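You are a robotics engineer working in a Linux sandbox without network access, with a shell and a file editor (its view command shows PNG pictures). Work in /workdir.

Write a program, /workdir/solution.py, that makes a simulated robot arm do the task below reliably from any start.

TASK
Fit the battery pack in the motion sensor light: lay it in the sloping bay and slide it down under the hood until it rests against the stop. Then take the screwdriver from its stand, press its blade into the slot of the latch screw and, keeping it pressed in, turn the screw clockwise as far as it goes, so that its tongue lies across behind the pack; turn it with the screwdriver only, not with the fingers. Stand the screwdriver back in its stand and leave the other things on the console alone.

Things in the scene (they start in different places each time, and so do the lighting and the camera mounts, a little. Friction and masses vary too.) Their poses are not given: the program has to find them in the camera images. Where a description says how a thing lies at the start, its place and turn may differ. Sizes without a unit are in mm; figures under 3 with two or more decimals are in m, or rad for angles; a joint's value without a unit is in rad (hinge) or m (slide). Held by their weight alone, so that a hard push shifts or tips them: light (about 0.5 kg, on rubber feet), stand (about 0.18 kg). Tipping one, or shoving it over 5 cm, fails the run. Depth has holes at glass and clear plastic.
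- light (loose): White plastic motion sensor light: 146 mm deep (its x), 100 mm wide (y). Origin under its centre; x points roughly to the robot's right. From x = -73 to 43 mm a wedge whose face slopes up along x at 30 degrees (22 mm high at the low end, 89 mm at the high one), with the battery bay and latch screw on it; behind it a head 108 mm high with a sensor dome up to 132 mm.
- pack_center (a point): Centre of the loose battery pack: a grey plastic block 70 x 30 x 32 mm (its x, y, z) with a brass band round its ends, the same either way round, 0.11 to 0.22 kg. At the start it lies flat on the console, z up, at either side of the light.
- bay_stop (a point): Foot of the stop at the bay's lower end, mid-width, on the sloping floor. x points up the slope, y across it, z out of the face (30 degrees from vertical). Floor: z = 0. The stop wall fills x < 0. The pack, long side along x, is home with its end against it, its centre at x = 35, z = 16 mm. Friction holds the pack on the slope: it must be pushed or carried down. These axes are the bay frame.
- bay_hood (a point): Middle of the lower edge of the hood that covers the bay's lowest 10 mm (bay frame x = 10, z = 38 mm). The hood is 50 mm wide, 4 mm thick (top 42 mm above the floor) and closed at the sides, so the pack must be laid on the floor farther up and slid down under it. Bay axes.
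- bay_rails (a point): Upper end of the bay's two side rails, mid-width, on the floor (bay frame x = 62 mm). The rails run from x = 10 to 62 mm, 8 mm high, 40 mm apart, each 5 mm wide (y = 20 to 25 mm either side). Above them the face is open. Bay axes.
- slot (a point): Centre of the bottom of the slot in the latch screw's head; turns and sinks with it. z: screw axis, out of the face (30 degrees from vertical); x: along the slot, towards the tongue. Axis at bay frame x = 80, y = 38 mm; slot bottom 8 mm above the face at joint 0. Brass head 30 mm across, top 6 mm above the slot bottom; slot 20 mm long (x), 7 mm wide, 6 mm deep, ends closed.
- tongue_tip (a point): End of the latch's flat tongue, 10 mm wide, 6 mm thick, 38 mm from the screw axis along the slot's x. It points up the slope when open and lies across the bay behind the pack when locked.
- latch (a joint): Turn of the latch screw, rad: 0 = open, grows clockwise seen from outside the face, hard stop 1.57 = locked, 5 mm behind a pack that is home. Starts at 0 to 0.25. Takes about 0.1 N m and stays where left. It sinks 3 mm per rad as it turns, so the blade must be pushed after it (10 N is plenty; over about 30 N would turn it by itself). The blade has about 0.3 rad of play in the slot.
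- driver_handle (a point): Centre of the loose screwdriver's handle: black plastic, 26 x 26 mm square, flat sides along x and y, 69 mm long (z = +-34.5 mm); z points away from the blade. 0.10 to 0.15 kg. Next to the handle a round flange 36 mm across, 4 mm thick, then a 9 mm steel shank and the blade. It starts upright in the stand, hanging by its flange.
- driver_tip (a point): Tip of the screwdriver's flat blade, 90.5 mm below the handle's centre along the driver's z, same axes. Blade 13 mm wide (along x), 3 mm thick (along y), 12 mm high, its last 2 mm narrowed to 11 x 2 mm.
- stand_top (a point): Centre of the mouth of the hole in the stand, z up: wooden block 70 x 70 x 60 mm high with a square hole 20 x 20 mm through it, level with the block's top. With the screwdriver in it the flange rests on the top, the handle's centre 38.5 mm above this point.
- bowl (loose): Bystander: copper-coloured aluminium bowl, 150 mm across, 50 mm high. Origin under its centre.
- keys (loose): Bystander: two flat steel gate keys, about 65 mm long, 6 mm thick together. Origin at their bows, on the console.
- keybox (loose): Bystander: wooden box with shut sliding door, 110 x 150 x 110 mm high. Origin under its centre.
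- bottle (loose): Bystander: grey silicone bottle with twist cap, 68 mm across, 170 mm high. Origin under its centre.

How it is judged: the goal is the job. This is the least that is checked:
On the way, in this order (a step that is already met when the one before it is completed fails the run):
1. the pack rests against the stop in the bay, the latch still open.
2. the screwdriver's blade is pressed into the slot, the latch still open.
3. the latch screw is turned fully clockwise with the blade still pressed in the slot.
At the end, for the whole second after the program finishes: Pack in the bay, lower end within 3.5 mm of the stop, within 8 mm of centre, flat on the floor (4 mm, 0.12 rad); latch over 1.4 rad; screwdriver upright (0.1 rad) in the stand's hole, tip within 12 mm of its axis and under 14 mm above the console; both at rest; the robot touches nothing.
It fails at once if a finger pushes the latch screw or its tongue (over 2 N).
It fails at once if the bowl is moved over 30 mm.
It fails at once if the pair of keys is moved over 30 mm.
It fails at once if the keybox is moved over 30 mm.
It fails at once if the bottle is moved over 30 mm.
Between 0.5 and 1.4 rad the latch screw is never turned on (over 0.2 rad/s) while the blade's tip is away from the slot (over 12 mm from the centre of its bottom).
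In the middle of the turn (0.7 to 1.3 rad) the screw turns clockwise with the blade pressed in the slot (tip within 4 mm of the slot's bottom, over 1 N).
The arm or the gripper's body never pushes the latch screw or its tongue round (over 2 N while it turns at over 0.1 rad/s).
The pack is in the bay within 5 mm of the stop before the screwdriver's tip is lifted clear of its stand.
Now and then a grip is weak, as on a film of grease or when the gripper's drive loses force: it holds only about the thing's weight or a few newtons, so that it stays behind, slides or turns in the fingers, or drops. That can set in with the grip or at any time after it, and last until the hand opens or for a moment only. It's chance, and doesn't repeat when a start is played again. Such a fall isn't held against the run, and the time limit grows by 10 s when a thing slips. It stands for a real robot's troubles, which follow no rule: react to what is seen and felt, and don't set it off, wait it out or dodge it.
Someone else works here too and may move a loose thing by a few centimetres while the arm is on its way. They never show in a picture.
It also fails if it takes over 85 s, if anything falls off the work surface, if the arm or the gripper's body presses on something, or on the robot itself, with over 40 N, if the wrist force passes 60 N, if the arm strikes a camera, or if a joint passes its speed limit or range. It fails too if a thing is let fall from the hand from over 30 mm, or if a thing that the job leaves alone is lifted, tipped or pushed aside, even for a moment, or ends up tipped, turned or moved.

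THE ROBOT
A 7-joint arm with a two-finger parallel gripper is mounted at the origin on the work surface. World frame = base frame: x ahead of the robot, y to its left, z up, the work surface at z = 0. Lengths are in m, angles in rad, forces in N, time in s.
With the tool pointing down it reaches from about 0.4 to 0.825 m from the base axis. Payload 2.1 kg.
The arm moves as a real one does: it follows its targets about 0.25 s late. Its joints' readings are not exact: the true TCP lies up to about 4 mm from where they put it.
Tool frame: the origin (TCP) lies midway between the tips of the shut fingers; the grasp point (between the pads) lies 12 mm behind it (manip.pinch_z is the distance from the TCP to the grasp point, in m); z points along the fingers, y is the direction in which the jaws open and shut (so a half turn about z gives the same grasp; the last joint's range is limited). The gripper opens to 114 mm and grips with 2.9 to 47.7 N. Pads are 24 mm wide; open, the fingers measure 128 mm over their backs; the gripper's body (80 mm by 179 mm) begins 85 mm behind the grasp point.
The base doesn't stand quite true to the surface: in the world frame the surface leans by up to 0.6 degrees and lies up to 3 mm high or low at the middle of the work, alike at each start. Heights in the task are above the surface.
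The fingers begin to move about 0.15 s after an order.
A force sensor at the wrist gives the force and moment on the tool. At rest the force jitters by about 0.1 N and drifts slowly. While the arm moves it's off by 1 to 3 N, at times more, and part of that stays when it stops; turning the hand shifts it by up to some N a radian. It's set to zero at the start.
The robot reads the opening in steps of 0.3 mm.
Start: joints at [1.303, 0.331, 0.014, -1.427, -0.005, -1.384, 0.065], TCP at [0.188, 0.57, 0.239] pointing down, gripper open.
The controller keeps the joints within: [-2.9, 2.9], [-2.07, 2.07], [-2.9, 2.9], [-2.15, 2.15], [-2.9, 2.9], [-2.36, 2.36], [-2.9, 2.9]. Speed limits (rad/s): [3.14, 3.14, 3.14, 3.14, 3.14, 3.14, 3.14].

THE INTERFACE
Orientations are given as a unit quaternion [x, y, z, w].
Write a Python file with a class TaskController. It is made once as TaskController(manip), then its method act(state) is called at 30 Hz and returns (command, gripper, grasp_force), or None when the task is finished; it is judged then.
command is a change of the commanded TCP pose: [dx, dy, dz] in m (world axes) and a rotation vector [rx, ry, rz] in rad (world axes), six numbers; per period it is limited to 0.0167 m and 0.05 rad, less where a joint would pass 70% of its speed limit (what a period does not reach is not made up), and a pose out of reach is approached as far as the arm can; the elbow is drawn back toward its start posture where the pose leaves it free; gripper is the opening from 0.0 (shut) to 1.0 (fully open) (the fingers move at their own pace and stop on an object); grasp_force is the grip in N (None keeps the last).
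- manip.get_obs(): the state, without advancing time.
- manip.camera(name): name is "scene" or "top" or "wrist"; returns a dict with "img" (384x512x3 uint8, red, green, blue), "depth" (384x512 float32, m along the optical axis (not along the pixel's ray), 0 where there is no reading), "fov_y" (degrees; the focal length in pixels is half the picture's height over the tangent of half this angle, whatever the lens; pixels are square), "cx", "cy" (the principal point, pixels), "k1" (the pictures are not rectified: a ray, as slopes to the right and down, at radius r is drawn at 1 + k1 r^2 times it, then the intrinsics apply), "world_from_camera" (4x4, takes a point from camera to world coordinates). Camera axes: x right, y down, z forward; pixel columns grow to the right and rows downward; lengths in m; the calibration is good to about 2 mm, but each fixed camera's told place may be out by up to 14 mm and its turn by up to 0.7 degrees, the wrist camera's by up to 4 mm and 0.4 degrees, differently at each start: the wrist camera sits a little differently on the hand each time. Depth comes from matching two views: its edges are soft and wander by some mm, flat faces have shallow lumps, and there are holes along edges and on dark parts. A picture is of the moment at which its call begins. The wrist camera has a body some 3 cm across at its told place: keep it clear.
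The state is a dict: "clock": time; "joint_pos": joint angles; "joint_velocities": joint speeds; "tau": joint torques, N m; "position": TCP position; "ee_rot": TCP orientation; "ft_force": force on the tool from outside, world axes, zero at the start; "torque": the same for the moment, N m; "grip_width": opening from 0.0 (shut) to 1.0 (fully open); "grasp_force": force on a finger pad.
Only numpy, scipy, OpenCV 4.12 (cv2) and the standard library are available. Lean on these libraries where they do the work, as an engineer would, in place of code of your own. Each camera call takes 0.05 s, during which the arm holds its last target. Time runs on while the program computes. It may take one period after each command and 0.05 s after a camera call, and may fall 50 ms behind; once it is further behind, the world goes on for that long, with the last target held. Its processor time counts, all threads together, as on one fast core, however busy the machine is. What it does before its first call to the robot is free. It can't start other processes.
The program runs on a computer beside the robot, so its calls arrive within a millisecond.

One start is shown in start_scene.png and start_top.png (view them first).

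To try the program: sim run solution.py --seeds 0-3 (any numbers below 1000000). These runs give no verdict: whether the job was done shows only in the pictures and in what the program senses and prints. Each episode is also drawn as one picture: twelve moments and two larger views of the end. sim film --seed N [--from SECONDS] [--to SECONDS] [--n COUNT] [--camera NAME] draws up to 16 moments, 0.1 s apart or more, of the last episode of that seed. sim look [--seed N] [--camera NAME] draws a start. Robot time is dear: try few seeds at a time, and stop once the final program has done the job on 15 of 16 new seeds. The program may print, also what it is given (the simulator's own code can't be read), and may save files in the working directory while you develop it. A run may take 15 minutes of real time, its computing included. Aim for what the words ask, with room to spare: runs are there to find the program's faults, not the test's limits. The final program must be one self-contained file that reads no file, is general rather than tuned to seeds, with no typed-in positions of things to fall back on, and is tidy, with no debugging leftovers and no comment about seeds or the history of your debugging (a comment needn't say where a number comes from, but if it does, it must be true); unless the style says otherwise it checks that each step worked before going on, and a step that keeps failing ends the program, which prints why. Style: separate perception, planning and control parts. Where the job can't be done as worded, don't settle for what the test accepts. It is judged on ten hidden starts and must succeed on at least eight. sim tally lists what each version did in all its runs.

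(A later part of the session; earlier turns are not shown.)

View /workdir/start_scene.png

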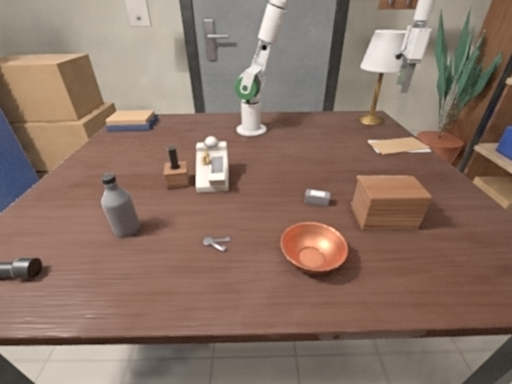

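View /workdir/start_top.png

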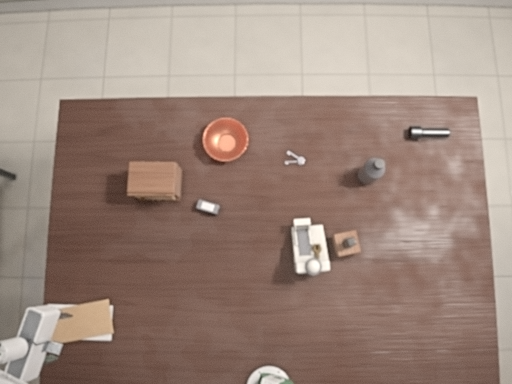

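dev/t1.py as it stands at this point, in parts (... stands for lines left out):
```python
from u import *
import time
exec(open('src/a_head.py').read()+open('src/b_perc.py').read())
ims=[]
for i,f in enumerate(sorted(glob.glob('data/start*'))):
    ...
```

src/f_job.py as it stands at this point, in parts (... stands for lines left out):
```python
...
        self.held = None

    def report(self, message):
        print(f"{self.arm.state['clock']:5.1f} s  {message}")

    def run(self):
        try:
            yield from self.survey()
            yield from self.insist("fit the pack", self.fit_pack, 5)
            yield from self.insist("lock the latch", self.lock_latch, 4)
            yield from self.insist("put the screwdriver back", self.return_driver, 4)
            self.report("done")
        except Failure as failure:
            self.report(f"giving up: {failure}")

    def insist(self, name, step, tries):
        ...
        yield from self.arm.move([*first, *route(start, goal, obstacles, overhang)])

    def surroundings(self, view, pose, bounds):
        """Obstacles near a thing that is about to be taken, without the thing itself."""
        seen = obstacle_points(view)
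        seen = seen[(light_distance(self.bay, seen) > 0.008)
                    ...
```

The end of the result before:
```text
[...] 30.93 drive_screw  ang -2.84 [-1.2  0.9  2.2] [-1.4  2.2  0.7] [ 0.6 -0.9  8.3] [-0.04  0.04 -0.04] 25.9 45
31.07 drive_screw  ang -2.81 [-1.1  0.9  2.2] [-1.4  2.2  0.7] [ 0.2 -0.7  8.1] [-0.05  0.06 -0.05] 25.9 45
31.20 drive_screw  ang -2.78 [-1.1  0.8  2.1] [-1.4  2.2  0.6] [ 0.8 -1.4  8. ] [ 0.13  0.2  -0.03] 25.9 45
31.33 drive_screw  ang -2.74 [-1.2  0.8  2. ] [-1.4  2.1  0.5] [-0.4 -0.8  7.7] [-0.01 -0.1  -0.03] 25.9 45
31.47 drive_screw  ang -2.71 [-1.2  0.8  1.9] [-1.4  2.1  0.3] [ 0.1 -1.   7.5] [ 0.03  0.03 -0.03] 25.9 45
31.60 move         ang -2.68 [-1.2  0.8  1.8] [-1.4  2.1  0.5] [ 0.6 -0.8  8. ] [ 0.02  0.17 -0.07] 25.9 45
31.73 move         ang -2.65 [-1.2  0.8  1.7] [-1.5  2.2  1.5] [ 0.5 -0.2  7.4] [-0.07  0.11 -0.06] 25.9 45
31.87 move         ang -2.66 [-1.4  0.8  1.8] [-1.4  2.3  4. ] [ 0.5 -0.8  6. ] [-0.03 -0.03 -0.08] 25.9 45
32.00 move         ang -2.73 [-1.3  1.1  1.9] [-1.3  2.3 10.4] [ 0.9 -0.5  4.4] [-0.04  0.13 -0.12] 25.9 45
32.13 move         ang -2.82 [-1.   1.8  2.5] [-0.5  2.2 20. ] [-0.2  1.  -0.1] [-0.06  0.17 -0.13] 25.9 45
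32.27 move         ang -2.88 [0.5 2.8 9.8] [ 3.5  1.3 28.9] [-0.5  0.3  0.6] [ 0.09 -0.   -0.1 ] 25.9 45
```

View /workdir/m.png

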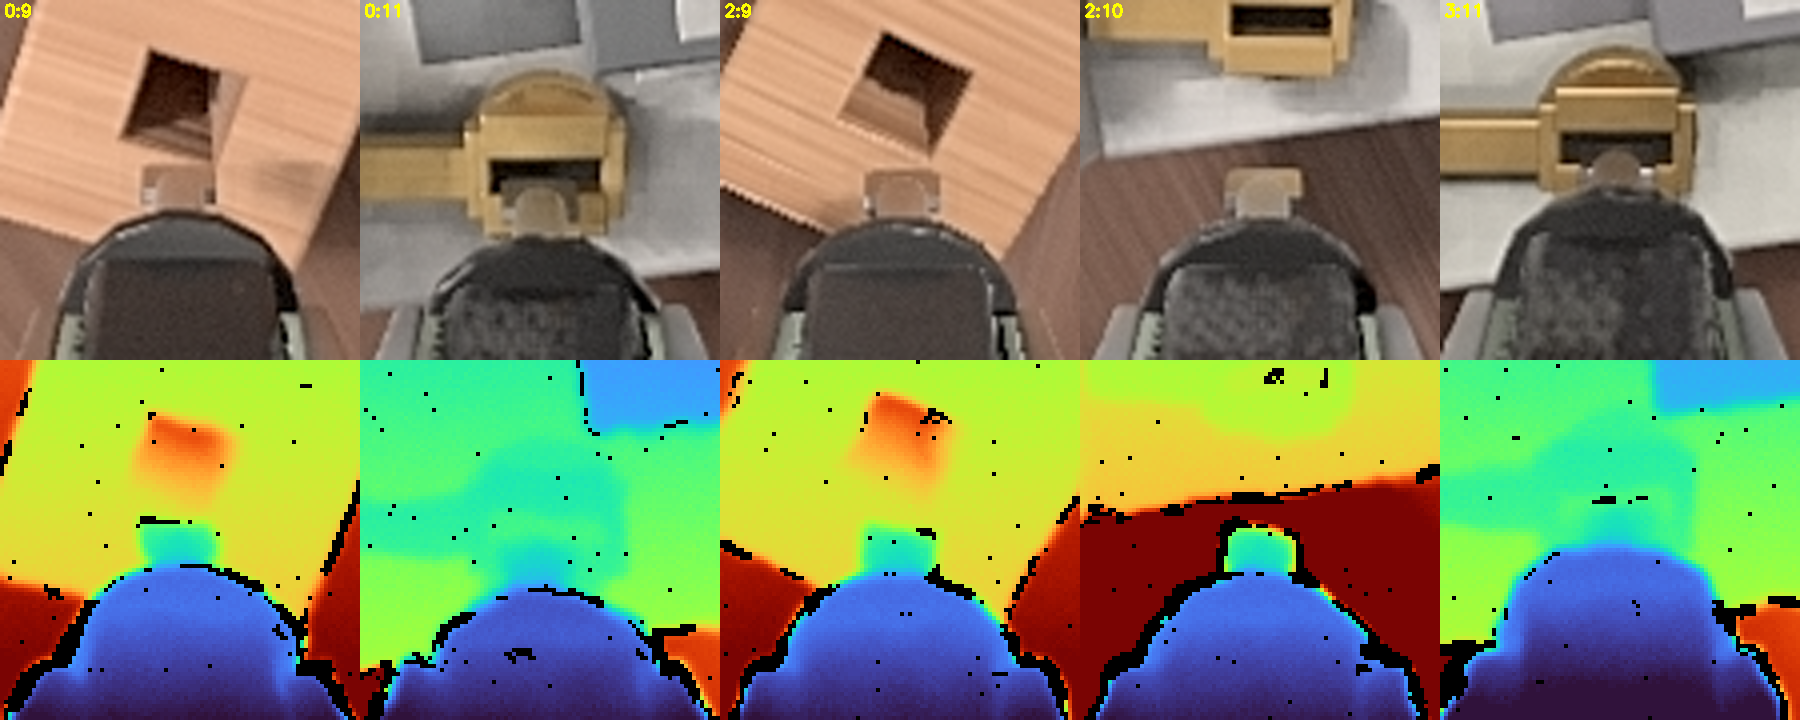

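```bash
cd /workdir; cat >> dev/u.py <<'E'
def sol(g): 
    exec(open('solution.py').read(),g)
    def V(p):
        n,c,st,j=p
        if n!='wrist': return g['View'](c)
        return g['View'](c,c['world_from_camera']@np.linalg.inv(j['tool_from_camera']),st['grip_width']*.114,j['camera_error'])
    g['V']=V
E
cat > dev/t4.py <<'E'
from u import *
sol(globals())
ims=[];sc=[]
def draw(v,c,pts,w=45):
    c=np.round(c).astype(int);k=400//w;im=cv2.resize(v.image[c[1]-w//2:c[1]-w//2+w,c[0]-w//2:c[0]-w//2+w,::-1],None,fx=k,fy=k,interpolation=cv2.INTER_CUBIC)
    for p in pts: cv2.polylines(im,[((v.project(p)-(c-w//2)+.5)*k).round().astype(int)],True,(0,255,0))
    return im
for s,i in((0,9),(2,9),(2,10),(3,9),(3,10)):
    P=load(s)[1];v=V(P[i]);h=find_held_driver(v,inv(driver_grip()));D=v.tool@h
    ring=np.array([turn(Z,a)[:3,0] for a in np.linspace(0,6.28,40)])
    ims.append(draw(v,v.project(D[:3,3])+[0,10],[to_world(D,np.array([[.001,.0055,0],[.001,-.0055,0],[.0015,-.0065,.012],[.0015,.0065,.012]])),to_world(D,ring*.018+Z*.052),to_world(D,np.array([[.013,.013,.056],[.013,-.013,.056]]))]))
    p=to_local(h,held_profile(v,.07));print([round(np.median(p[(abs(p[:,2]-z)<.004)&(abs(p[:,0]-.013)<.003),0])*1000,2).item() for z in np.arange(.062,.125,.008)])
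for s,i in((0,2),(0,5),(0,10),(2,10),(3,10),(0,12),(3,12),(3,6),(2,6),(2,2)):
    P=load(s)[1];v=V(P[i]);b,l=find_light(v,to_world(P[i][3]['bay'],np.array([.08,.038,.008])));T=b@shift(.08,.038,.014-.003*l)@turn(Z,-l)
    ims.append(draw(v,v.project(T[:3,3]),[to_world(T,np.array([[.01,.0035,0],[.01,-.0035,0],[-.01,-.0035,0],[-.01,.0035,0]]))]))
grid(ims,5)
P=load(1)[1];v=V(P[3]);j=P[3][3];J=Job(None,None);J.__dict__.update(j)
print(find_pack(v,j['pack_place'],j['bay']),find_pack(V(P[4]),j['pack_place'],j['bay']))
pack=find_pack(v,j['pack_place'],j['bay']);o=J.surroundings(v,pack,PACK_BOX);L=to_local(pack,o);print(L[np.linalg.norm(L,axis=1)<.1])
E
python3 dev/t4.py
```

View /workdir/m.png

```text
[12.78, 12.9, 12.94, 13.07, 13.2, 12.93, 13.02, 13.21]
[13.02, 13.11, 12.94, 12.67, 12.95, 13.03, 13.18, 13.2]
[12.88, 13.08, 12.81, 12.69, 13.3, 13.01, 12.98, 13.32]
[12.59, 12.86, 12.98, 13.11, 13.26, 13.03, 13.31, 12.89]
[12.52, 12.85, 13.08, 13.15, 13.21, 13.06, 13.11, 12.98]
[[ 0.9966 -0.0823 -0.0022  0.5716]
 [ 0.0823  0.9966  0.0055 -0.2639]
 [ 0.0018 -0.0057  1.      0.0206]
 [ 0.      0.      0.      1.    ]] [[ 0.0269 -0.9974  0.0661  0.6859]
 [ 0.0162 -0.0657 -0.9977 -0.3672]
 [ 0.9995  0.0279  0.0144  0.0519]
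 [ 0.      0.      0.      1.    ]]
[]
```

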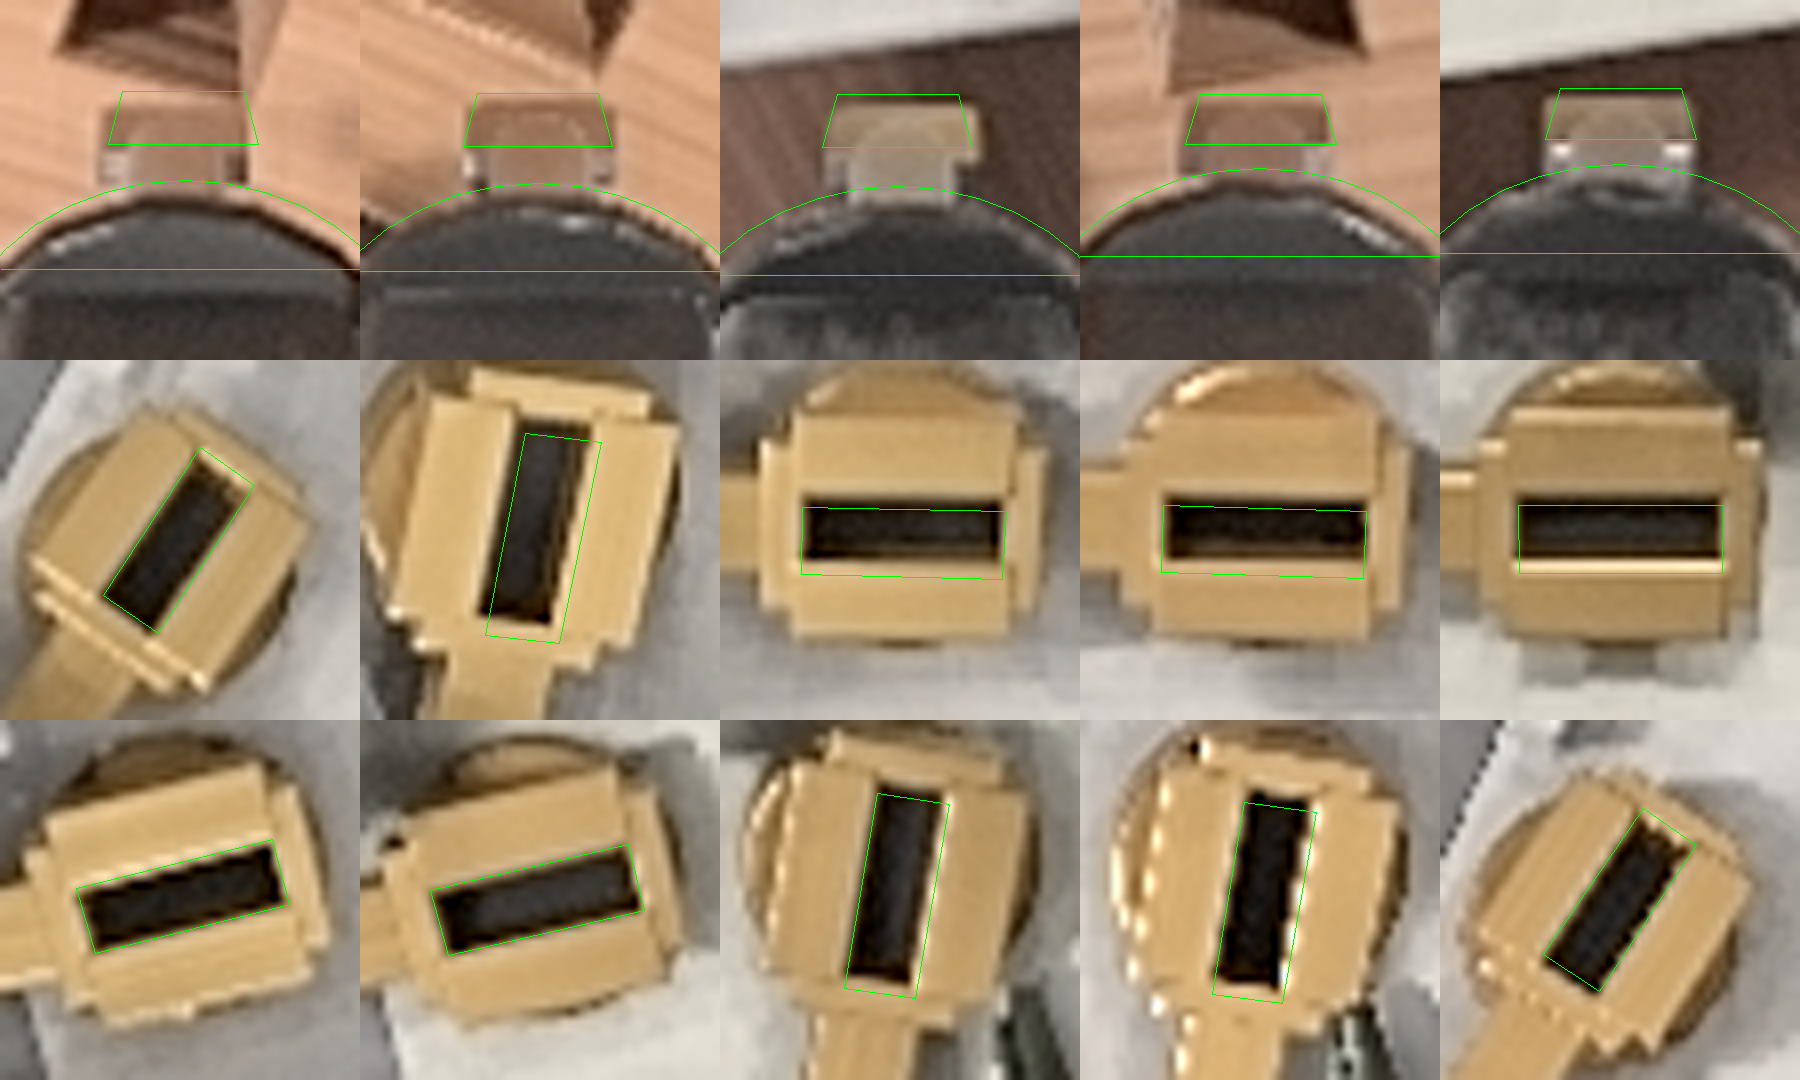

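```bash
cd /workdir; python3 - <<'E'
s=open('src/b_perc.py').read()
def rep(a,b):
    global s
    assert s.count(a)==1,a
    s=s.replace(a,b)
a=s.index("    for slot in blobs((outline");b=s.index("def upper_face")
s=s[:a]+'''    for slot in blobs((outline > 0) & (view.value < 0.6 * bright), 30):
        latch = 0.0
        for _ in range(2):      # the head's height depends on the angle
            mouth = face @ shift(z=SLOT_BOTTOM + SLOT_DEPTH - SINK_PER_RAD * latch)
            flat = to_local(face, view.on_plane(slot, mouth[:3, 3], plane[1]))[:, :2]
            spread, axes = np.linalg.eigh(np.cov(flat.T))
            latch = (np.pi / 4 - np.arctan2(axes[1, 1], axes[0, 1])) % np.pi - np.pi / 4
        size = np.sqrt(12 * spread)
        if 0.0025 < size[0] < 0.010 and 0.014 < size[1] < 0.024:
            # Seen at a slant, the far wall may be lit and so cut the dark patch short.
            centre = flat.mean(0)
            sight = unit(to_local(face, view.camera[:3, 3]) - [*centre, 0])[:2] @ axes
            missing = np.maximum(SLOT_SIZE - size, 0)
            centre -= axes @ (np.clip(SLOT_DEPTH * sight, -missing, missing) / 2)
            return face @ shift(*(centre - SCREW_XY)), latch
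    return None


'''+s[b:]
a=s.index("def find_pack(");b=s.index("def find_stand")
s=s[:a]+'''def loose_blobs(view, mask, near, bay):
    """Blobs of a mask that are neither the light nor part of something tall, nearest first."""
    mask = mask & view.within(near, 0.22)
    mask[mask] = light_distance(bay, view.points[mask]) > 0.006
    found = [morph(blob, cv2.MORPH_DILATE, 5) & mask
             for blob in blobs(morph(mask & view.smooth(), cv2.MORPH_OPEN, 3), 200)]
    return sorted((blob for blob in found if np.percentile(view.height[blob], 98) < 0.135),
                  key=lambda blob: np.linalg.norm(view.points[blob].mean(0)[:2] - near[:2]))


def find_pack(view, near, bay):
    """Pose of the pack, lying on the console or on the light."""
    for blob in loose_blobs(view, view.grey & view.between(0.012, 0.18), near, bay):
        face = upper_face(view, blob)
        if face is None:
            continue
        top, length, width = face
        if not (0.04 < length < 0.078 and 0.022 < width < 0.038 and top[2, 2] > 0.5):
            continue
        in_bay = inv(bay) @ top
        if (np.all(np.abs(in_bay[:3, 3] - [0.045, 0, PACK_HEIGHT]) < [0.03, 0.008, 0.005])
                and abs(in_bay[0, 0]) > 0.97):
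            top = top if in_bay[0, 0] > 0 else top @ turn(Z, np.pi)
            return top @ shift(upper_end(view, top) - PACK_LENGTH / 2, 0, -PACK_HEIGHT / 2)
        on_console = abs(to_local(view.console, top[:3, 3])[2] - PACK_HEIGHT) < 0.006
        if length > 0.06 and on_console and top[:3, 2] @ view.console[:3, 2] > np.cos(0.08):
            return frame(top[:3, 3], view.console[:3, 2], top[:3, 0]) @ shift(z=-PACK_HEIGHT / 2)
        if length > 0.06 and light_distance(bay, top[:3, 3]) < 0.055:
            return top @ shift(z=-PACK_HEIGHT / 2)
    return None


def upper_end(view, top):
    """How far up the bay the pack's top face reaches; the hood may hide its other end."""
    x, y, z = (view.coordinate(top, axis) for axis in range(3))
    end_in_sight = to_local(top, view.camera[:3, 3])[0] > PACK_LENGTH / 2
    strip = view.scene & (np.abs(y) < 0.009) & (x > 0) & (x < 0.048) & (z < 0.004)
    strip &= z > (-0.004 if end_in_sight else -PACK_HEIGHT / 2)
    return np.percentile(to_local(top, view.on_plane(strip, top[:3, 3], top[:3, 2]))[:, 0], 97) / 0.97


'''+s[b:]
rep('its pose, length, width and pixels."""','its pose, length and width."""')
rep("return (*fit_rectangle(view.on_plane(face[0], *plane), *plane), face[0]) if face else None","return fit_rectangle(view.on_plane(face[0], *plane), *plane) if face else None")
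s+='''def find_lying_driver(view, near, bay):
    """Pose of a fallen screwdriver, x up, from its dark handle and the side its shank is on."""
    dark = (view.value < 120) & (view.saturation < 90) & view.between(0.012, 0.18)
    for blob in loose_blobs(view, morph(dark, cv2.MORPH_CLOSE, 3) & view.scene, near, bay):
        face = upper_face(view, blob)
        if face is None or not (0.052 < face[1] < 0.08 and 0.016 < face[2] < 0.032):
            continue
        centre = face[0] @ shift(z=-HANDLE_WIDTH / 2)
        x, y, z = (view.coordinate(centre, axis) for axis in range(3))
        shank = view.scene & (np.abs(y) < 0.005) & (np.abs(z) < 0.007) & (np.abs(np.abs(x) - 0.062) < 0.018)
        ahead, behind = (shank & (x > 0)).sum(), (shank & (x < 0)).sum()
        if max(ahead, behind) > 40:
            axis = centre[:3, 0] * np.sign(behind - ahead + 0.5)
            return frame(centre[:3, 3], axis, centre[:3, 2]) @ shift(z=-HANDLE_CENTRE)
    return None


'''
rep("def obstacle_points",'''def spot_lying_driver(view, bay):
    mask = workspace(view) & (view.saturation < 70) & (view.value < 95) & view.between(0.013, 0.04)
    mask &= ~morph(view.between(0.05, 0.2), cv2.MORPH_DILATE, 7)
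    mask[mask] = light_distance(bay, view.points[mask]) > 0.014
    return densest(view, mask, 0.04, 0.2)


def obstacle_points''')
open('src/b_perc.py','w').write(s)

s=open('src/a_head.py').read()
rep("SCREW_XY = np.array([0.080, 0.038])","SCREW_XY, SLOT_SIZE = np.array([0.080, 0.038]), np.array([0.007, 0.020])")
rep("LATCH_LOCKED, BLADE_PLAY = 1.57, 0.3","LATCH_LOCKED = 1.57\nTURN_LIMIT = 2.35       # blade angle by which the latch is at its stop, with all play taken up")
rep("HANDLE_WIDTH, DRIVER_LENGTH = 0.026, 0.125","HANDLE_WIDTH, HANDLE_CENTRE, DRIVER_LENGTH = 0.026, 0.0905, 0.125")
a=s.index("DRIVER_BOXES");b=s.index("STAND_WIDTH,")
s=s[:a]+"DRIVER_BOX = box((-0.016, 0.016), (-0.016, 0.016), (0, DRIVER_LENGTH))\n"+s[b:]
open('src/a_head.py','w').write(s)

s=open('src/c_drv.py').read()
a=s.index("def flat_side");b=s.index("def find_held_pack")
s=s[:a]+'''def onto_line(pose, axis, run):
    """The pose, turned about y and moved so that this axis is the normal of a run of points."""
    normal = np.insert(np.linalg.eigh(np.cov(run[:, ::2].T))[1][:, 0], 1, 0)
    normal *= np.sign(normal @ pose[:3, axis])
    pose = turn(Y, np.arcsin(np.cross(pose[:3, axis], normal)[1])) @ pose
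    pose[:3, 3] = run.mean(0)
    return pose


def flat_side(profile, expected, axis):
    """Pose on the fullest straight run of the profile that faces roughly along an expected axis."""
    def fullest(pose):
        counts, edges = np.histogram(profile[::3] @ pose[:3, axis], 150, (-0.15, 0.15))
        pairs = counts[1:] + counts[:-1]
        return pairs.max(), edges[pairs.argmax() + 1]

    pose = max((turn(Y, angle) @ expected for angle in np.arange(-0.76, 0.77, 0.04)),
               key=lambda pose: fullest(pose)[0])
    pose[:3, 3] = pose[:3, axis] * fullest(pose)[1]
    for tolerance in (0.002, 0.0015, 0.001):
        run = profile[np.abs(to_local(pose, profile)[:, axis]) < tolerance]
        if len(run) < 200:
            return None
        pose = onto_line(pose, axis, run)
    return pose


'''+s[b:]
a=s.index("def find_held_driver");b=s.index("def blade_evidence")
s=s[:a]+'''def find_held_driver(view, expected):
    """Pose of the screwdriver in the tool frame, x towards the camera, from its handle."""
    profile = held_profile(view, 0.035)
    side = flat_side(profile, expected, 0)
    if side is None:
        return None
    x, _, z = to_local(side, profile).T
    corner = np.percentile(z[np.abs(x) < 0.001], 99.5)
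    end = z[(x < -0.004) & (x > -0.018) & (np.abs(z - corner) < 0.006)]
    top = np.median(end) if len(end) > 50 else corner
    # Both ends of the side are rounded off in depth and would tilt the line.
    middle = (np.abs(x) < 0.0015) & (z < top - 0.007) & (z > top - 0.061)
    if middle.sum() < 150:
        return None
    side = onto_line(side, 0, profile[middle])
    return side @ shift(-HANDLE_WIDTH / 2, 0, top - z[middle].mean() - DRIVER_LENGTH)


'''+s[b:]
open('src/c_drv.py','w').write(s)

s=open('src/d_plan.py').read()
rep("2.3, 2.75","2.3, 2.8")
rep("np.linspace(latch, LATCH_LOCKED + 0.45, 16)","np.linspace(latch, TURN_LIMIT, 16)")
rep('''def plan_driver_return''','''def plan_fallen_driver_grasp(driver, stand, obstacles, stand_obstacles):
    """Tool pose on a lying screwdriver, slanted so that the hand can then stand it up."""
    candidates = []
    for tilt, flip in product((0.8, 0.95, 1.1, 1.25, 1.4), (0, np.pi)):
        grip = shift(0.006, 0, 0.008) @ driver_grip(tilt) @ turn(Z, flip)
        tool = driver @ grip
        if reachable(tool) and plan_driver_return(stand, inv(grip), stand_obstacles) is not None:
            candidates.append((tool, tilt + flip / 10 + twist_cost(tool)))
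    return best_grasp(candidates, DRIVER_OPENING, obstacles)


def plan_driver_return''')
rep("k * np.pi / 4) @ inv(held) for k in range(8)]","k * np.pi / 6) @ inv(held) for k in range(12)]\n    tools = [tool for tool in tools if reachable(shift(z=0.09) @ tool)]")
open('src/d_plan.py','w').write(s)

s=open('src/e_ctrl.py').read()
a=s.index("    def align(");b=s.index("    def set_opening")
s=s[:a]+'''    def align(self, pose):
        """After a move to this pose, make up for any part of it that the arm left out."""
        yield from self.settle()
        if apart(self.pose, pose) > 0.0015:
            yield from self.rebase()
            yield from self.move([pose], CAREFUL)
            yield from self.settle()

    def probe(self, direction, distance, speed, force):
        """Go straight until something pushes back with `force`; tells whether it did."""
        start, before = self.target, self.wrench[:3]
        for travel in np.arange(PERIOD, distance / speed + 0.35, PERIOD) * speed:
            yield from self.step(shift(*direction * min(travel, distance)) @ start)
            if (before - self.wrenches[-1][:3]) @ direction > force:
                lead = (self.target - self.pose)[:3, 3] @ direction
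                yield from self.step(shift(*-direction * max(lead - 0.001, 0)) @ self.target)
                return True
        return False

'''+s[b:]
a=s.index("    def drive_screw")
s=s[:a]+'''    def drive_screw(self, plan, angle, height, unloaded, press=8.0, stop_torque=0.18):
        """Turn the blade clockwise, pressing after the screw, until the screw's stop is felt.

        `unloaded` is the wrench from before the blade touched. Returns the blade's last angle
        and height."""
        axes = plan.bay[:3, :3]
        give = np.zeros(3)
        torques = []
        for _ in range(round(8 / PERIOD)):
            wrench = self.wrench - unloaded
            force = wrench[:3] @ axes
            excess = np.r_[force[:2] - force[:2].clip(-2, 2), force[2] - press]
            give += (excess * 0.001).clip(-0.008, 0.008) * PERIOD
            if torques or force[2] > 0.6 * press:
                lever = self.pose[:3, :3] @ (plan.held[:3, 3] + Z * SENSOR_SETBACK)
                torques.append((wrench[3:] - np.cross(lever, wrench[:3])) @ axes[:, 2])
                advance = (0.9 if angle < LATCH_LOCKED + 0.3 else 0.35) * PERIOD
                angle += advance
                height -= SINK_PER_RAD * advance * (0.3 < angle < LATCH_LOCKED + 0.3)
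                # The sensor drifts as the hand turns, so the stop shows as a rise over the recent past.
                rise = torques[-1] - np.median(torques[-45:])
                if angle > TURN_LIMIT or (angle > LATCH_LOCKED and rise > stop_torque):
                    break
            if give[2] < -0.03:
                break
            yield from self.step(shift(*axes @ give) @ plan.tool(angle, height))
        return angle, height + give[2]


'''
rep("BUMP_FORCE = 12.0","BUMP_FORCE = 12.0\nSENSOR_SETBACK = 0.19   # from the TCP back to the point about which the wrist gives the moment")
rep('''            self.held_width = None
            raise Setback("it slipped out of the fingers")''','''            self.held_width, self.lost_at = None, self.pose[:3, 3]
            raise Setback("it slipped out of the fingers")''')
rep("        self.held_width = None\n        self.poses","        self.held_width = self.lost_at = None\n        self.poses")
rep('''    def step(self''','''    @property
    def holding(self):
        return self.held_width is not None

    def step(self''')
rep("if self.held_width is not None and self.opening","if self.holding and self.opening")
open('src/e_ctrl.py','w').write(s)
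E
cat > src/f_job.py <<'E'
# ======================================================================================
# The job
# ======================================================================================


def need(value, complaint):
    if value is None:
        raise Setback(complaint)
    return value


class Job:
    """Each step starts from what is seen and held, so it can be repeated after a setback."""

    def __init__(self, manip, arm):
        self.manip, self.arm = manip, arm
        self.camera_error = self.tool_from_camera = self.parked = None
        self.bay = self.latch = self.stand = self.pack_place = None
        self.bystanders = None      # rough points of everything else on the console
        self.console_height = 0.0
        self.held = None            # pose of the held thing in the tool frame
        self.blade_vote = 0.0       # summed evidence of which way the held blade lies

    def report(self, message):
        print(f"{self.arm.state['clock']:5.1f} s  {message}")

    def run(self):
        try:
            yield from self.insist("find the things", self.survey, 3)
            yield from self.insist("fit the pack", self.fit_pack, 6)
            try:
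                yield from self.insist("lock the latch", self.lock_latch, 6)
            finally:
                yield from self.insist("put the screwdriver back", self.return_driver, 5)
        except Failure as failure:
            self.report(f"giving up: {failure}")

    def insist(self, name, step, tries):
        for _ in range(tries):
            try:
                yield from step()
                self.report(f"{name}: done")
                return
            except Setback as setback:
                reason = str(setback)
                self.report(f"{name}: {reason}")
        raise Failure(f"could not {name} in {tries} tries; last, {reason}")

    # ---- Looking and getting about

    def look(self):
        yield from self.arm.settle(0.02)
        shot = self.manip.camera("wrist")
        tool = shot["world_from_camera"] @ inv(self.tool_from_camera)
        return View(shot, tool, self.arm.opening, self.camera_error)

    def look_down_at(self, place, height):
        yield from self.travel(viewpoint(place, height))
        return (yield from self.look())

    def look_from_overhead(self):
        yield from self.travel(self.parked)
        yield from self.arm.settle(0.05)
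        return View(self.manip.camera("top"))

    def survey(self):
        arm = self.arm
        if self.parked is None:
            self.parked = arm.pose
            shot = self.manip.camera("wrist")
            self.tool_from_camera = inv(arm.pose) @ shot["world_from_camera"]
            self.camera_error = wrist_camera_error(View(shot, arm.pose, arm.opening))
        view = (View(self.manip.camera("top")) if self.bystanders is None
                else (yield from self.look_from_overhead()))
        self.bay = need(spot_light(view), "the light is not in sight")
        stand = need(spot_stand(view), "the stand is not in sight")
        self.pack_place = need(spot_pack(view, self.bay), "the pack is not in sight")
        self.stand = shift(*stand[:2], STAND_HEIGHT)
        points = obstacle_points(view)
        self.bystanders = points[(light_distance(self.bay, points) > 0.025)
                                 & (np.linalg.norm(points[:, :2] - stand[:2], axis=1) > 0.06)
                                 & (np.linalg.norm(points - self.pack_place, axis=1) > 0.05)]
        arm.set_opening(PACK_OPENING)
        view = yield from self.look_down_at(self.screw_place(), 0.19)
        self.bay, self.latch = need(find_light(view, self.screw_place()), "the latch is not in sight")
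        self.console_height = view.console[2, 3]
        yield from arm.rebase()

    def screw_place(self):
        return to_world(self.bay, np.r_[SCREW_XY, SLOT_BOTTOM])

    def observe_light(self):
        """Update the light's pose from here or, if the hand hides the screw, from near by."""
        start = self.arm.target
        for offset in (None, (-0.035, 0), (0, 0.04), (0, -0.04)):
            if offset:
                yield from self.arm.move([within_reach(shift(z=0.04) @ start @ shift(*offset))], 0.2)
            view = yield from self.look()
            found = find_light(view, self.screw_place())
            if found:
                self.bay, self.latch = found
                return view
        raise Setback("the latch is not in sight")

    def obstacles(self, with_stand=True):
        parts = [self.bystanders, to_world(self.bay, LIGHT_SURFACE)]
        if with_stand:
            driver = box_surface(DRIVER_BOX) - Z * FLANGE_Z[0]
            parts.append(to_world(self.stand, np.vstack([box_surface(STAND_BOX), driver])))
        return np.vstack(parts)

    def surroundings(self, view, pose, bounds):
        """Obstacles near a thing that is about to be taken, without the thing itself."""
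        seen = obstacle_points(view)
        seen = seen[(light_distance(self.bay, seen) > 0.008)
                    & (box_distance(to_local(pose, seen), bounds) > 0.009)]
        points = np.vstack([seen, to_world(self.bay, LIGHT_SURFACE)])
        return points[np.linalg.norm(points[:, :2] - pose[:2, 3], axis=1) < 0.25]

    def travel(self, goal, overhang=0.0):
        yield from self.arm.move(route(self.arm.target, goal, self.obstacles(), overhang))

    def approach(self, thing, plan, find, standoff):
        """Bring the open hand round a thing, looking again on the way in case it was moved.

        `plan` gives the tool pose for the thing's pose and `find` that pose in a view.
        Returns both poses."""
        for _ in range(3):
            tool = plan(thing)
            yield from self.arm.move([within_reach(tool @ shift(z=-standoff - 0.05)),
                                      tool @ shift(z=-standoff)])
            before, thing = thing, need(find((yield from self.look()), thing), "lost sight of it")
            move, spin = difference(before, thing)
            if np.linalg.norm(move) < 0.006 and np.linalg.norm(spin) < 0.12:
                tool = thing @ inv(before) @ tool
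                yield from self.arm.move([tool @ shift(z=-0.8 * standoff), tool], 0.12, bump=8)
                yield from self.arm.settle(0.02)
                return tool, thing
        raise Setback("it does not keep still")

    def back_away(self, width):
        """Open the hand and draw it back along the fingers."""
        yield from self.arm.release(width)
        if self.arm.pose[2, 3] < 0.15:
            yield from self.arm.move([within_reach(self.arm.target @ shift(z=-0.04))], 0.2, bump=25)

    def search(self, place, find, spot):
        """Find a thing that should be at a place, or that fell where it was lost or on the light."""
        fell, self.arm.lost_at = self.arm.lost_at, None
        for attempt in range(4):
            if attempt == 1 and fell is None:
                continue
            if attempt == 0:
                near = place if fell is None else fell
            elif attempt == 1:
                near = (place + fell) / 2 if np.linalg.norm((place - fell)[:2]) < 0.2 else None
            elif attempt == 2:
                near = spot((yield from self.look_from_overhead()), self.bay)
            else:
                near = self.screw_place()
            if near is None:
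                continue
            view = yield from self.look_down_at(near, 0.17 if fell is None else 0.22)
            thing = find(view, near, self.bay)
            if thing is not None:
                if np.linalg.norm((thing[:3, 3] - near)[:2]) > 0.06:
                    view = yield from self.look_down_at(thing[:3, 3], 0.18)
                    closer = find(view, thing[:3, 3], self.bay)
                    thing = thing if closer is None else closer
                return thing, view
        raise Setback("it is nowhere to be seen")

    # ---- The pack

    def fit_pack(self):
        if not self.arm.holding:
            if self.held is not None:
                self.held = None
                yield from self.back_away(PACK_OPENING)
            pack, view = yield from self.search(self.pack_place, find_pack, spot_pack)
            self.bay, self.latch = find_light(view, self.screw_place()) or (self.bay, self.latch)
            if pack_is_home(pack, self.bay):
                return
            yield from self.take_pack(pack, view)
        if not pack_is_in_bay(self.arm.pose @ self.held, self.bay):
            yield from self.lay_pack()
        yield from self.slide_pack_home()

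    def take_pack(self, pack, view):
        arm = self.arm
        obstacles = self.surroundings(view, pack, PACK_BOX)
        self.pack_place = pack[:3, 3]

        def find(view, last):
            nonlocal obstacles
            pack = find_pack(view, last[:3, 3], self.bay)
            if pack is None:
                return None
            self.pack_place = pack[:3, 3]
            if apart(pack, last) > 0.006:
                obstacles = np.vstack([self.surroundings(view, pack, PACK_BOX), obstacles])
            return pack if pack[:3, 0] @ last[:3, 0] > 0 else pack @ turn(Z, np.pi)

        if plan_pack_grasp(pack, self.bay, obstacles) is None:
            arm.set_opening(END_OPENING)
            tool, pack = yield from self.approach(
                pack, lambda pose: need(plan_pack_end_grasp(pose, obstacles), "no room for the fingers"),
                find, 0.06)
            self.held = inv(tool) @ pack
            yield from arm.grasp(PACK_LENGTH, PACK_GRIP)
            yield from self.set_pack_down(END_OPENING)
            raise Setback("moved it to where the hand has room")
        tool, pack = yield from self.approach(
            pack, lambda pose: need(plan_pack_grasp(pose, self.bay, obstacles), "no room for the hand"),
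            find, 0.06)
        self.held = held_pose(tool, pack)
        yield from arm.grasp(PACK_WIDTH, PACK_GRIP)

    def set_pack_down(self, opening):
        """Lay the held pack on a free part of the console."""
        arm = self.arm
        obstacles = self.obstacles()
        self.pack_place = np.r_[free_spot(arm.pose[:3, 3], obstacles), self.console_height]
        tool = need(plan_pack_set_down(self.pack_place, self.held, opening, obstacles),
                    "there is nowhere to put it down")
        yield from self.travel(shift(z=0.015) @ tool, 0.03)
        yield from arm.settle(0.02)
        yield from arm.probe(-Z, 0.022, 0.02, 2.5)
        yield from self.back_away(opening)
        arm.set_opening(PACK_OPENING)
        self.held = None

    def lay_pack(self):
        arm = self.arm
        beside = pack_in_bay(self.bay, 0.055, -0.02, 0.055) @ inv(self.held)
        yield from self.travel(within_reach(beside), 0.03)
        view = yield from self.observe_light()
        held = find_held_pack(view, self.held)
        self.held = self.held if held is None else held
        self.dbg('pack held', self.held[[0, 2, 0], [3, 3, 2]])
        if held is None or not pack_grip_suits_bay(held, self.bay):
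            yield from self.set_pack_down(PACK_OPENING)
            raise Setback("it had shifted in the fingers")
        grip, normal = inv(self.held), self.bay[:3, 2]
        yield from arm.move([pack_in_bay(self.bay, LAY_PLACE, 0, lift) @ grip for lift in (0.04, 0.012)],
                            CAREFUL, bump=8)
        yield from arm.probe(-normal, 0.016, 0.015, 2.5)
        self.dbg('laid', to_local(self.bay, (arm.pose @ self.held)[:3, 3]))
        if not pack_is_in_bay(arm.pose @ self.held, self.bay):
            raise Setback("it came down on something other than the bay's floor")
        yield from arm.move([shift(*normal * 0.002) @ arm.target], CAREFUL)

    def slide_pack_home(self):
        arm, axes = self.arm, self.bay[:3, :3]
        to_go = to_local(self.bay, (arm.target @ self.held)[:3, 3])[0] - PACK_LENGTH / 2
        if to_go > 0.005:
            yield from arm.move([shift(*-axes[:, 0] * (to_go - 0.004)) @ arm.target], 0.04)
        yield from arm.settle(0.01)
        hit = yield from arm.probe(-axes[:, 0], 0.012, 0.01, 3.0)
        self.dbg('slid', hit, to_local(self.bay, (arm.pose @ self.held)[:3, 3]))
        self.pack_place = (arm.pose @ self.held)[:3, 3]
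        yield from arm.release(PACK_WIDTH + 0.01)
        self.held = None
        out = shift(*axes[:, 2] * 0.04) @ arm.target
        yield from arm.move([out, within_reach(shift(*axes @ [0.035, 0.02, 0.04]) @ out)], 0.2, bump=20)
        arm.set_opening(PACK_OPENING)
        view = yield from self.observe_light()
        pack = need(find_pack(view, self.pack_place, self.bay), "it is not to be seen in the bay")
        self.dbg('home', to_local(self.bay, pack[:3, 3]))
        if not pack_is_home(pack, self.bay):
            raise Setback("it is not against the stop")

    # ---- The screwdriver

    def lock_latch(self):
        arm = self.arm
        if not arm.holding:
            yield from self.take_driver()
        plan = yield from self.aim_driver()
        if self.latch > LATCH_LOCKED - 0.08:
            return
        bottom = SLOT_BOTTOM - SINK_PER_RAD * self.latch
        above = plan.tool(self.latch, bottom + SLOT_DEPTH + 0.006)
        yield from arm.move([plan.tool(self.latch, 0.04), above], CAREFUL, bump=8)
        yield from arm.align(above)
        unloaded = arm.wrench
        yield from arm.probe(-self.bay[:3, 2], SLOT_DEPTH + 0.011, 0.018, 4.0)
        yield from self.feel_driver()
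        tip = to_local(self.bay, (arm.pose @ self.held)[:3, 3])
        self.dbg('slot', tip - [*SCREW_XY, bottom], plan.flip, plan.lean, self.latch)
        height = to_local(self.bay, (arm.target @ plan.held)[:3, 3])[2]
        seated = tip[2] < bottom + 0.6 * SLOT_DEPTH
        angle = self.latch
        if seated:
            angle, height = yield from arm.drive_screw(plan, angle, height, unloaded)
        eased = min(angle, LATCH_LOCKED + 0.2)
        yield from arm.move([plan.tool(eased, height + 0.003)], CAREFUL, bump=30)
        yield from arm.move([plan.tool(eased, 0.03), within_reach(plan.tool(eased, 0.05, 0.02))],
                            0.12, bump=30)
        if not seated:
            raise Setback("the blade missed the slot")
        yield from self.observe_light()
        self.dbg('turned', angle, self.latch)
        if self.latch < LATCH_LOCKED - 0.08:
            yield from self.stow_driver()
            raise Setback(f"the screw only turned to {self.latch:.2f} rad")

    def feel_driver(self):
        """Look at how the screwdriver sits in the fingers now."""
        view = yield from self.look()
        self.update_held_driver(view)
        return view

    def update_held_driver(self, view):
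        held = find_held_driver(view, self.held)
        self.held = self.held if held is None else held
        self.dbg('driver', None if held is None else held[[0, 2, 0], [3, 3, 2]])
        return held is not None

    def aim_driver(self):
        """Bring the screwdriver near the screw and plan the turn from what is seen there."""
        plan = plan_screw(self.bay, self.held, self.blade_vote > 0, self.latch)
        if plan is not None:
            yield from self.travel(within_reach(plan.tool(self.latch, 0.05, 0.02)), 0.075)
            view = yield from self.observe_light()
            seen = self.update_held_driver(view)
            self.blade_vote += blade_evidence(view, self.held)
            self.dbg('vote', self.blade_vote)
            plan = plan_screw(self.bay, self.held, self.blade_vote > 0, self.latch)
            if seen and plan is not None and driver_grip_is_sound(self.held):
                return plan
        yield from self.stow_driver()
        raise Setback("the screwdriver had shifted in the fingers")

    def find_driver_at_stand(self, view, last=None):
        stand = find_stand(view, self.stand[:3, 3])
        self.stand = self.stand if stand is None else stand
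        driver = find_standing_driver(view, self.stand)
        if driver is None or last is None:
            return driver
        return max((driver @ turn(Z, k * np.pi / 2) for k in range(4)),
                   key=lambda pose: pose[:3, 0] @ last[:3, 0])

    def locate_standing_driver(self):
        """The screwdriver in its stand, and a view of it; if it fell, it is stood there first."""
        if self.held is not None:
            self.held = None
            yield from self.back_away(DRIVER_OPENING)
        self.arm.set_opening(DRIVER_OPENING)
        for height in (0.19, 0.22):
            fell = self.arm.lost_at
            if fell is not None and np.linalg.norm((fell - self.stand[:3, 3])[:2]) > 0.06:
                break
            view = yield from self.look_down_at(self.stand[:3, 3], height)
            driver = self.find_driver_at_stand(view)
            if driver is not None:
                self.arm.lost_at = None
                return driver, view
        yield from self.take_fallen_driver()
        view = yield from self.stow_driver()
        return need(self.find_driver_at_stand(view), "it does not stand in the stand"), view

    def take_driver(self):
        arm = self.arm
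        driver, view = yield from self.locate_standing_driver()
        obstacles = self.surroundings(view, driver, DRIVER_BOX)
        tool, driver = yield from self.approach(
            driver, lambda pose: need(plan_driver_grasp(pose, obstacles), "no room for the hand"),
            self.find_driver_at_stand, 0.075)
        self.held = inv(tool) @ driver
        self.held = max((self.held @ turn(Z, k * np.pi / 2) for k in range(4)), key=lambda h: h[0, 0])
        yield from arm.grasp(HANDLE_WIDTH, DRIVER_GRIP)
        yield from arm.move([shift(z=0.09) @ tool], 0.15)
        view = yield from self.feel_driver()
        if not driver_grip_is_sound(self.held):
            yield from self.stow_driver()
            raise Setback("the screwdriver slid in the fingers")
        self.blade_vote = blade_evidence(view, self.held)

    def take_fallen_driver(self):
        arm = self.arm
        driver, view = yield from self.search(self.stand[:3, 3], find_lying_driver, spot_lying_driver)
        arm.lost_at = driver[:3, 3]
        obstacles = self.surroundings(view, driver, DRIVER_BOX)

        def plan(pose):
            tool = plan_fallen_driver_grasp(pose, self.stand, obstacles, self.obstacles(False))
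            return need(tool, "the fallen screwdriver cannot be reached")

        def find(view, last):
            again = find_lying_driver(view, last[:3, 3], self.bay)
            return last if again is None else again

        tool, driver = yield from self.approach(driver, plan, find, 0.06)
        self.held = inv(tool) @ driver
        yield from arm.grasp(HANDLE_WIDTH, DRIVER_GRIP)
        arm.lost_at = None
        yield from arm.move([within_reach(shift(z=0.1) @ tool)], 0.2)

    def stow_driver(self):
        """Hang the held screwdriver in its stand; returns a view of it there."""
        arm = self.arm

        def plan():
            return need(plan_driver_return(self.stand, self.held, self.obstacles(False)),
                        "the stand cannot be reached with this grip")

        overhang = np.linalg.norm(self.held[:3, 3]) + 0.007
        yield from self.travel(shift(z=0.095) @ plan() @ shift(-0.03), overhang)
        view = yield from self.feel_driver()
        stand = find_stand(view, self.stand[:3, 3])
        if stand is None:
            yield from arm.move([within_reach(shift(z=0.04) @ arm.target @ shift(-0.03))], 0.2)
            stand = find_stand((yield from self.feel_driver()), self.stand[:3, 3])
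        self.stand = need(stand, "the stand is not in sight")
        tool = plan()
        above = shift(z=FLANGE_Z[0] + 0.006) @ tool
        yield from arm.move([shift(z=0.02) @ above, above], 0.12, bump=8)
        yield from arm.align(above)
        if (yield from arm.probe(-Z, 0.016, 0.025, 3.0)):
            yield from arm.move([shift(z=0.02) @ above], CAREFUL, bump=30)
            raise Setback("the blade missed the stand's hole")
        yield from arm.move([shift(z=0.006) @ tool], CAREFUL)
        yield from arm.probe(-Z, 0.012, 0.015, 2.5)
        self.dbg('stowed', to_local(self.stand, (arm.pose @ self.held)[:3, 3]))
        yield from arm.release(DRIVER_OPENING)
        self.held = None
        out = arm.target @ shift(z=-0.06)
        yield from arm.move([out, within_reach(shift(z=0.03) @ out)], 0.2, bump=20)
        return (yield from self.look())

    def return_driver(self):
        if not self.arm.holding:
            yield from self.locate_standing_driver()
            return
        view = yield from self.stow_driver()
        need(self.find_driver_at_stand(view), "it does not stand in the stand")

    def dbg(self, *a):
        print(f"{self.arm.state['clock']:5.1f}", *a)


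class TaskController:
    def __init__(self, manip):
        self.arm = Arm()
        self.job = Job(manip, self.arm)
        self.steps = self.job.run()

    def act(self, state):
        self.arm.sense(state)
        command = next(self.steps, None)
        return None if command is None else (command, self.arm.gripper, self.arm.grip_force)
E
python3 - <<'E'
s=open('src/d_plan.py').read()
def rep(a,b):
    global s
    assert s.count(a)==1,a
    s=s.replace(a,b)
rep("PACK_OPENING, DRIVER_OPENING = 0.046, 0.056","PACK_OPENING, END_OPENING, DRIVER_OPENING = 0.046, 0.088, 0.056\nLAY_PLACE = 0.052               # bay x at which the pack's centre is laid down, clear of the hood")
rep("PACK_LENGTH + 0.018","END_OPENING")
rep('''def plan_pack_grasp(''','''def pack_is_in_bay(pack, bay):
    """Whether it lies on the floor between the rails, so that it only needs sliding down."""
    local = inv(bay) @ pack
    error = np.abs(local[:3, 3] - [0.05, 0, PACK_HEIGHT / 2])
    return bool(np.all(error < [0.025, 0.007, 0.004]) and min(local[2, 2], abs(local[0, 0])) > 0.985)


def pack_grip_suits_bay(held, bay):
    """Whether, held so, the pack can go home with the fingers clear of the rails, hood and latch."""
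    grip = inv(held)
    lowest = grip[2, 3] - FINGER_HALF_WIDTH * abs(grip[2, 0]) + PACK_HEIGHT / 2
    tilt = np.arcsin(-grip[0, 2])
    return (0.009 < lowest < 0.026 and abs(grip[0, 3]) < 0.011 and -0.7 < tilt < 0.25 and reachable(
        [pack_in_bay(bay, x, lift=z) @ grip for x, z in ((PACK_LENGTH / 2, 0), (LAY_PLACE, 0.04))]))


def plan_pack_grasp(''')
rep('''            if reachable([pack_in_bay(bay, x, lift=z) @ grip for x, z in ((0.035, 0), (0.053, 0.04))]):''','''            if pack_grip_suits_bay(inv(grip), bay):''')
rep('''def free_spot''','''def plan_pack_set_down(place, held, opening, obstacles):
    """Tool pose with the held pack lying at a place on the console."""
    tools = [shift(*place) @ turn(Z, k * np.pi / 6) @ shift(z=PACK_HEIGHT / 2) @ inv(held)
             for k in range(12)]
    return best_grasp([(tool, twist_cost(tool)) for tool in tools], opening, obstacles)


def free_spot''')
rep('''def plan_driver_grasp''','''def driver_grip_is_sound(held):
    """Whether the screwdriver still sits in the fingers much as it was taken."""
    slip = held @ driver_grip()
    along = (inv(held) - driver_grip())[2, 3]
    return slip[2, 2] > np.cos(0.2) and -0.02 < along < 0.012


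def plan_driver_grasp''')
rep('''def plan_screw(bay, held, latch):
''','''def plan_screw(bay, held, blade_along_x, latch):
    """The least leaning way of holding the blade in the slot that allows the whole turn."""
    held = held if blade_along_x else held @ turn(Z, np.pi / 2)
''')
open('src/d_plan.py','w').write(s)
E
dev/go.sh 1-6
```

```text
seed 1: ran (39.95 s)
  peaks (forces smoothed over 0.04 s; joint_speed as a share of its limit): {'wrist_N': 12.46, 'joint_speed': 0.45}
  printed:
      3.3 s  find the things: done
      9.5 pack held [-0.0011 -0.0032  0.0014]
     11.6 laid [ 0.0521 -0.0001  0.0157]
     13.3 slid True [0.0353 0.0001 0.0164]
     14.7 home [0.0336 0.0007 0.016 ]
     14.7 s  fit the pack: done
     20.6 driver [ 0.0123  0.0671 -0.177 ]
     22.4 driver [ 0.0123  0.0673 -0.1731]
     22.4 vote 1.1376800094045731
     25.0 driver [ 0.0123  0.0672 -0.1738]
     25.0 slot [ 0.0003 -0.0008 -0.0007] 3.141592653589793 0.04363323129985824 0.08163052166830509
     30.2 turned 2.3599638550016415 1.5590848285784453
     30.2 s  lock the latch: done
     32.8 driver [ 0.012   0.0672 -0.175 ]
     37.1 stowed [-0.0003 -0.0001 -0.0523]
     38.6 s  put the screwdriver back: done
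seed 2: ran (39.12 s)
  peaks (forces smoothed over 0.04 s; joint_speed as a share of its limit): {'wrist_N': 10.06, 'joint_speed': 0.47}; upsets: ['pack was moved 19 mm at 4.0 s']
  printed:
      3.2 s  find the things: done
      9.2 pack held [-0.0008 -0.0033  0.0004]
     11.3 laid [0.0521 0.0002 0.0159]
     13.1 slid True [ 0.0353 -0.0013  0.0162]
     14.6 home [ 0.0342 -0.0017  0.0159]
     14.6 s  fit the pack: done
     20.1 driver [ 0.0114  0.0666 -0.1766]
     23.3 driver [ 0.0111  0.0667 -0.1748]
     23.3 vote 0.7463675213675214
     25.8 driver [ 0.0116  0.0665 -0.1799]
     25.8 slot [ 0.0003  0.0002 -0.0001] 0 0.0 0.18657714620442745
     30.6 turned 2.3515771462044306 1.5561159588505982
     30.6 s  lock the latch: done
     32.6 driver [ 0.0114  0.0665 -0.1771]
     36.3 stowed [-0.0001  0.0002 -0.0514]
     37.8 s  put the screwdriver back: done
seed 3: ran (41.42 s)
  peaks (forces smoothed over 0.04 s; joint_speed as a share of its limit): {'wrist_N': 11.75, 'joint_speed': 0.31}; upsets: ['pack was moved 25 mm at 2.2 s']
  printed:
      3.2 s  find the things: done
      8.9 pack held [-0.0003 -0.005  -0.0016]
     10.9 laid [0.0527 0.0001 0.0156]
     13.0 slid True [0.0352 0.0003 0.0156]
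     14.3 home [0.0343 0.0002 0.016 ]
     14.3 s  fit the pack: done
     20.8 driver [ 0.0119  0.0665 -0.1775]
     22.8 driver [ 0.0116  0.0666 -0.1738]
     22.8 vote -1.2484783387039027
     26.4 driver [ 0.0118  0.0665 -0.1763]
     26.4 slot [-0.0001  0.0004 -0.0011] 0 0.0 0.15342940602173671
     31.5 turned 2.3600960726884064 1.5722190853185918
     31.5 s  lock the latch: done
     33.6 driver [ 0.0116  0.0665 -0.1746]
     38.6 stowed [ 0.0004  0.0001 -0.0527]
     40.1 s  put the screwdriver back: done
seed 4: ran (57.28 s)
  peaks (forces smoothed over 0.04 s; joint_speed as a share of its limit): {'wrist_N': 10.19, 'joint_speed': 0.5}
  printed:
      3.2 s  find the things: done
      8.6 pack held [-0.0095 -0.002  -0.1545]
     10.2 laid [0.0525 0.001  0.0223]
     10.2 s  fit the pack: it came down on something other than the bay's floor
     11.6 pack held [-0.0054  0.0007 -0.2573]
     15.2 s  fit the pack: it had shifted in the fingers
     19.2 s  fit the pack: it slipped out of the fingers
     25.5 pack held [-0.0009 -0.0031  0.0003]
     27.5 laid [0.0526 0.0005 0.0155]
     29.4 slid True [0.0354 0.001  0.0156]
     30.8 home [0.0334 0.0008 0.0158]
     30.8 s  fit the pack: done
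     36.9 driver [ 0.0134  0.066  -0.1712]
     39.9 driver [ 0.0134  0.0662 -0.1729]
     39.9 vote 1.3592492728045233
     42.3 driver [ 0.0131  0.0661 -0.1685]
     42.3 slot [-0.0002  0.0008 -0.0012] 0 0.0 0.2202246487432422
     47.3 turned 2.3602246487432454 1.5635962356913655
     47.3 s  lock the latch: done
     49.7 driver [ 0.0135  0.066  -0.1723]
     54.4 stowed [ 0.0009  0.0005 -0.0529]
     55.9 s  put the screwdriver back: done
seed 5: ran (42.22 s)
  peaks (forces smoothed over 0.04 s; joint_speed as a share of its limit): {'wrist_N': 9.09, 'joint_speed': 0.45}
  printed:
      3.1 s  find the things: done
     10.7 pack held [-0.0001 -0.0039  0.0004]
     12.6 laid [0.0525 0.0005 0.0164]
     14.6 slid True [0.035  0.0006 0.0166]
     15.9 home [0.0344 0.0006 0.016 ]
     15.9 s  fit the pack: done
     21.4 driver [ 0.0118  0.0654 -0.1763]
     23.2 driver [ 0.0123  0.0656 -0.1768]
     23.2 vote 1.1557046285438366
     26.8 driver [ 0.0121  0.0655 -0.1762]
     26.8 slot [ 0.     -0.0007  0.0007] 3.141592653589793 0.0 0.11255051639930302
     31.9 turned 2.3608838497326396 1.5556181712542343
     31.9 s  lock the latch: done
     34.5 driver [ 0.0122  0.0654 -0.1791]
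     39.4 stowed [-0.0001 -0.0005 -0.0509]
     40.9 s  put the screwdriver back: done
seed 6: ran (48.12 s)
  peaks (forces smoothed over 0.04 s; joint_speed as a share of its limit): {'wrist_N': 8.54, 'joint_speed': 0.47}
  printed:
      3.2 s  find the things: done
      8.6 s  fit the pack: it slipped out of the fingers
     17.9 pack held [-0.0019 -0.0011 -0.1481]
     19.9 laid [0.0521 0.0004 0.0163]
     21.7 slid True [0.0346 0.0002 0.0171]
     23.1 home [0.0333 0.0002 0.0161]
     23.1 s  fit the pack: done
     29.2 driver [ 0.0124  0.0664 -0.1832]
     31.1 driver [ 0.0123  0.0665 -0.1799]
     31.1 vote 0.8054621848739496
     33.6 driver [ 0.0123  0.0664 -0.1805]
     33.6 slot [0.0003 0.0002 0.0001] 3.141592653589793 0.0 0.021333857793424116
     38.8 turned 2.3596671911267606 1.577037085814287
     38.8 s  lock the latch: done
     41.5 driver [ 0.0127  0.0663 -0.1861]
     45.3 stowed [-0.0003  0.0002 -0.0513]
     46.8 s  put the screwdriver back: done
seed 1 drawn, picture: /workdir/pics/film_39_1.png
seed 2 drawn, picture: /workdir/pics/film_39_2.png
seed 3 drawn, picture: /workdir/pics/film_39_3.png
seed 4 drawn, picture: /workdir/pics/film_39_4.png
seed 5 drawn, picture: /workdir/pics/film_39_5.png
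seed 6 drawn, picture: /workdir/pics/film_39_6.png
6 run
```

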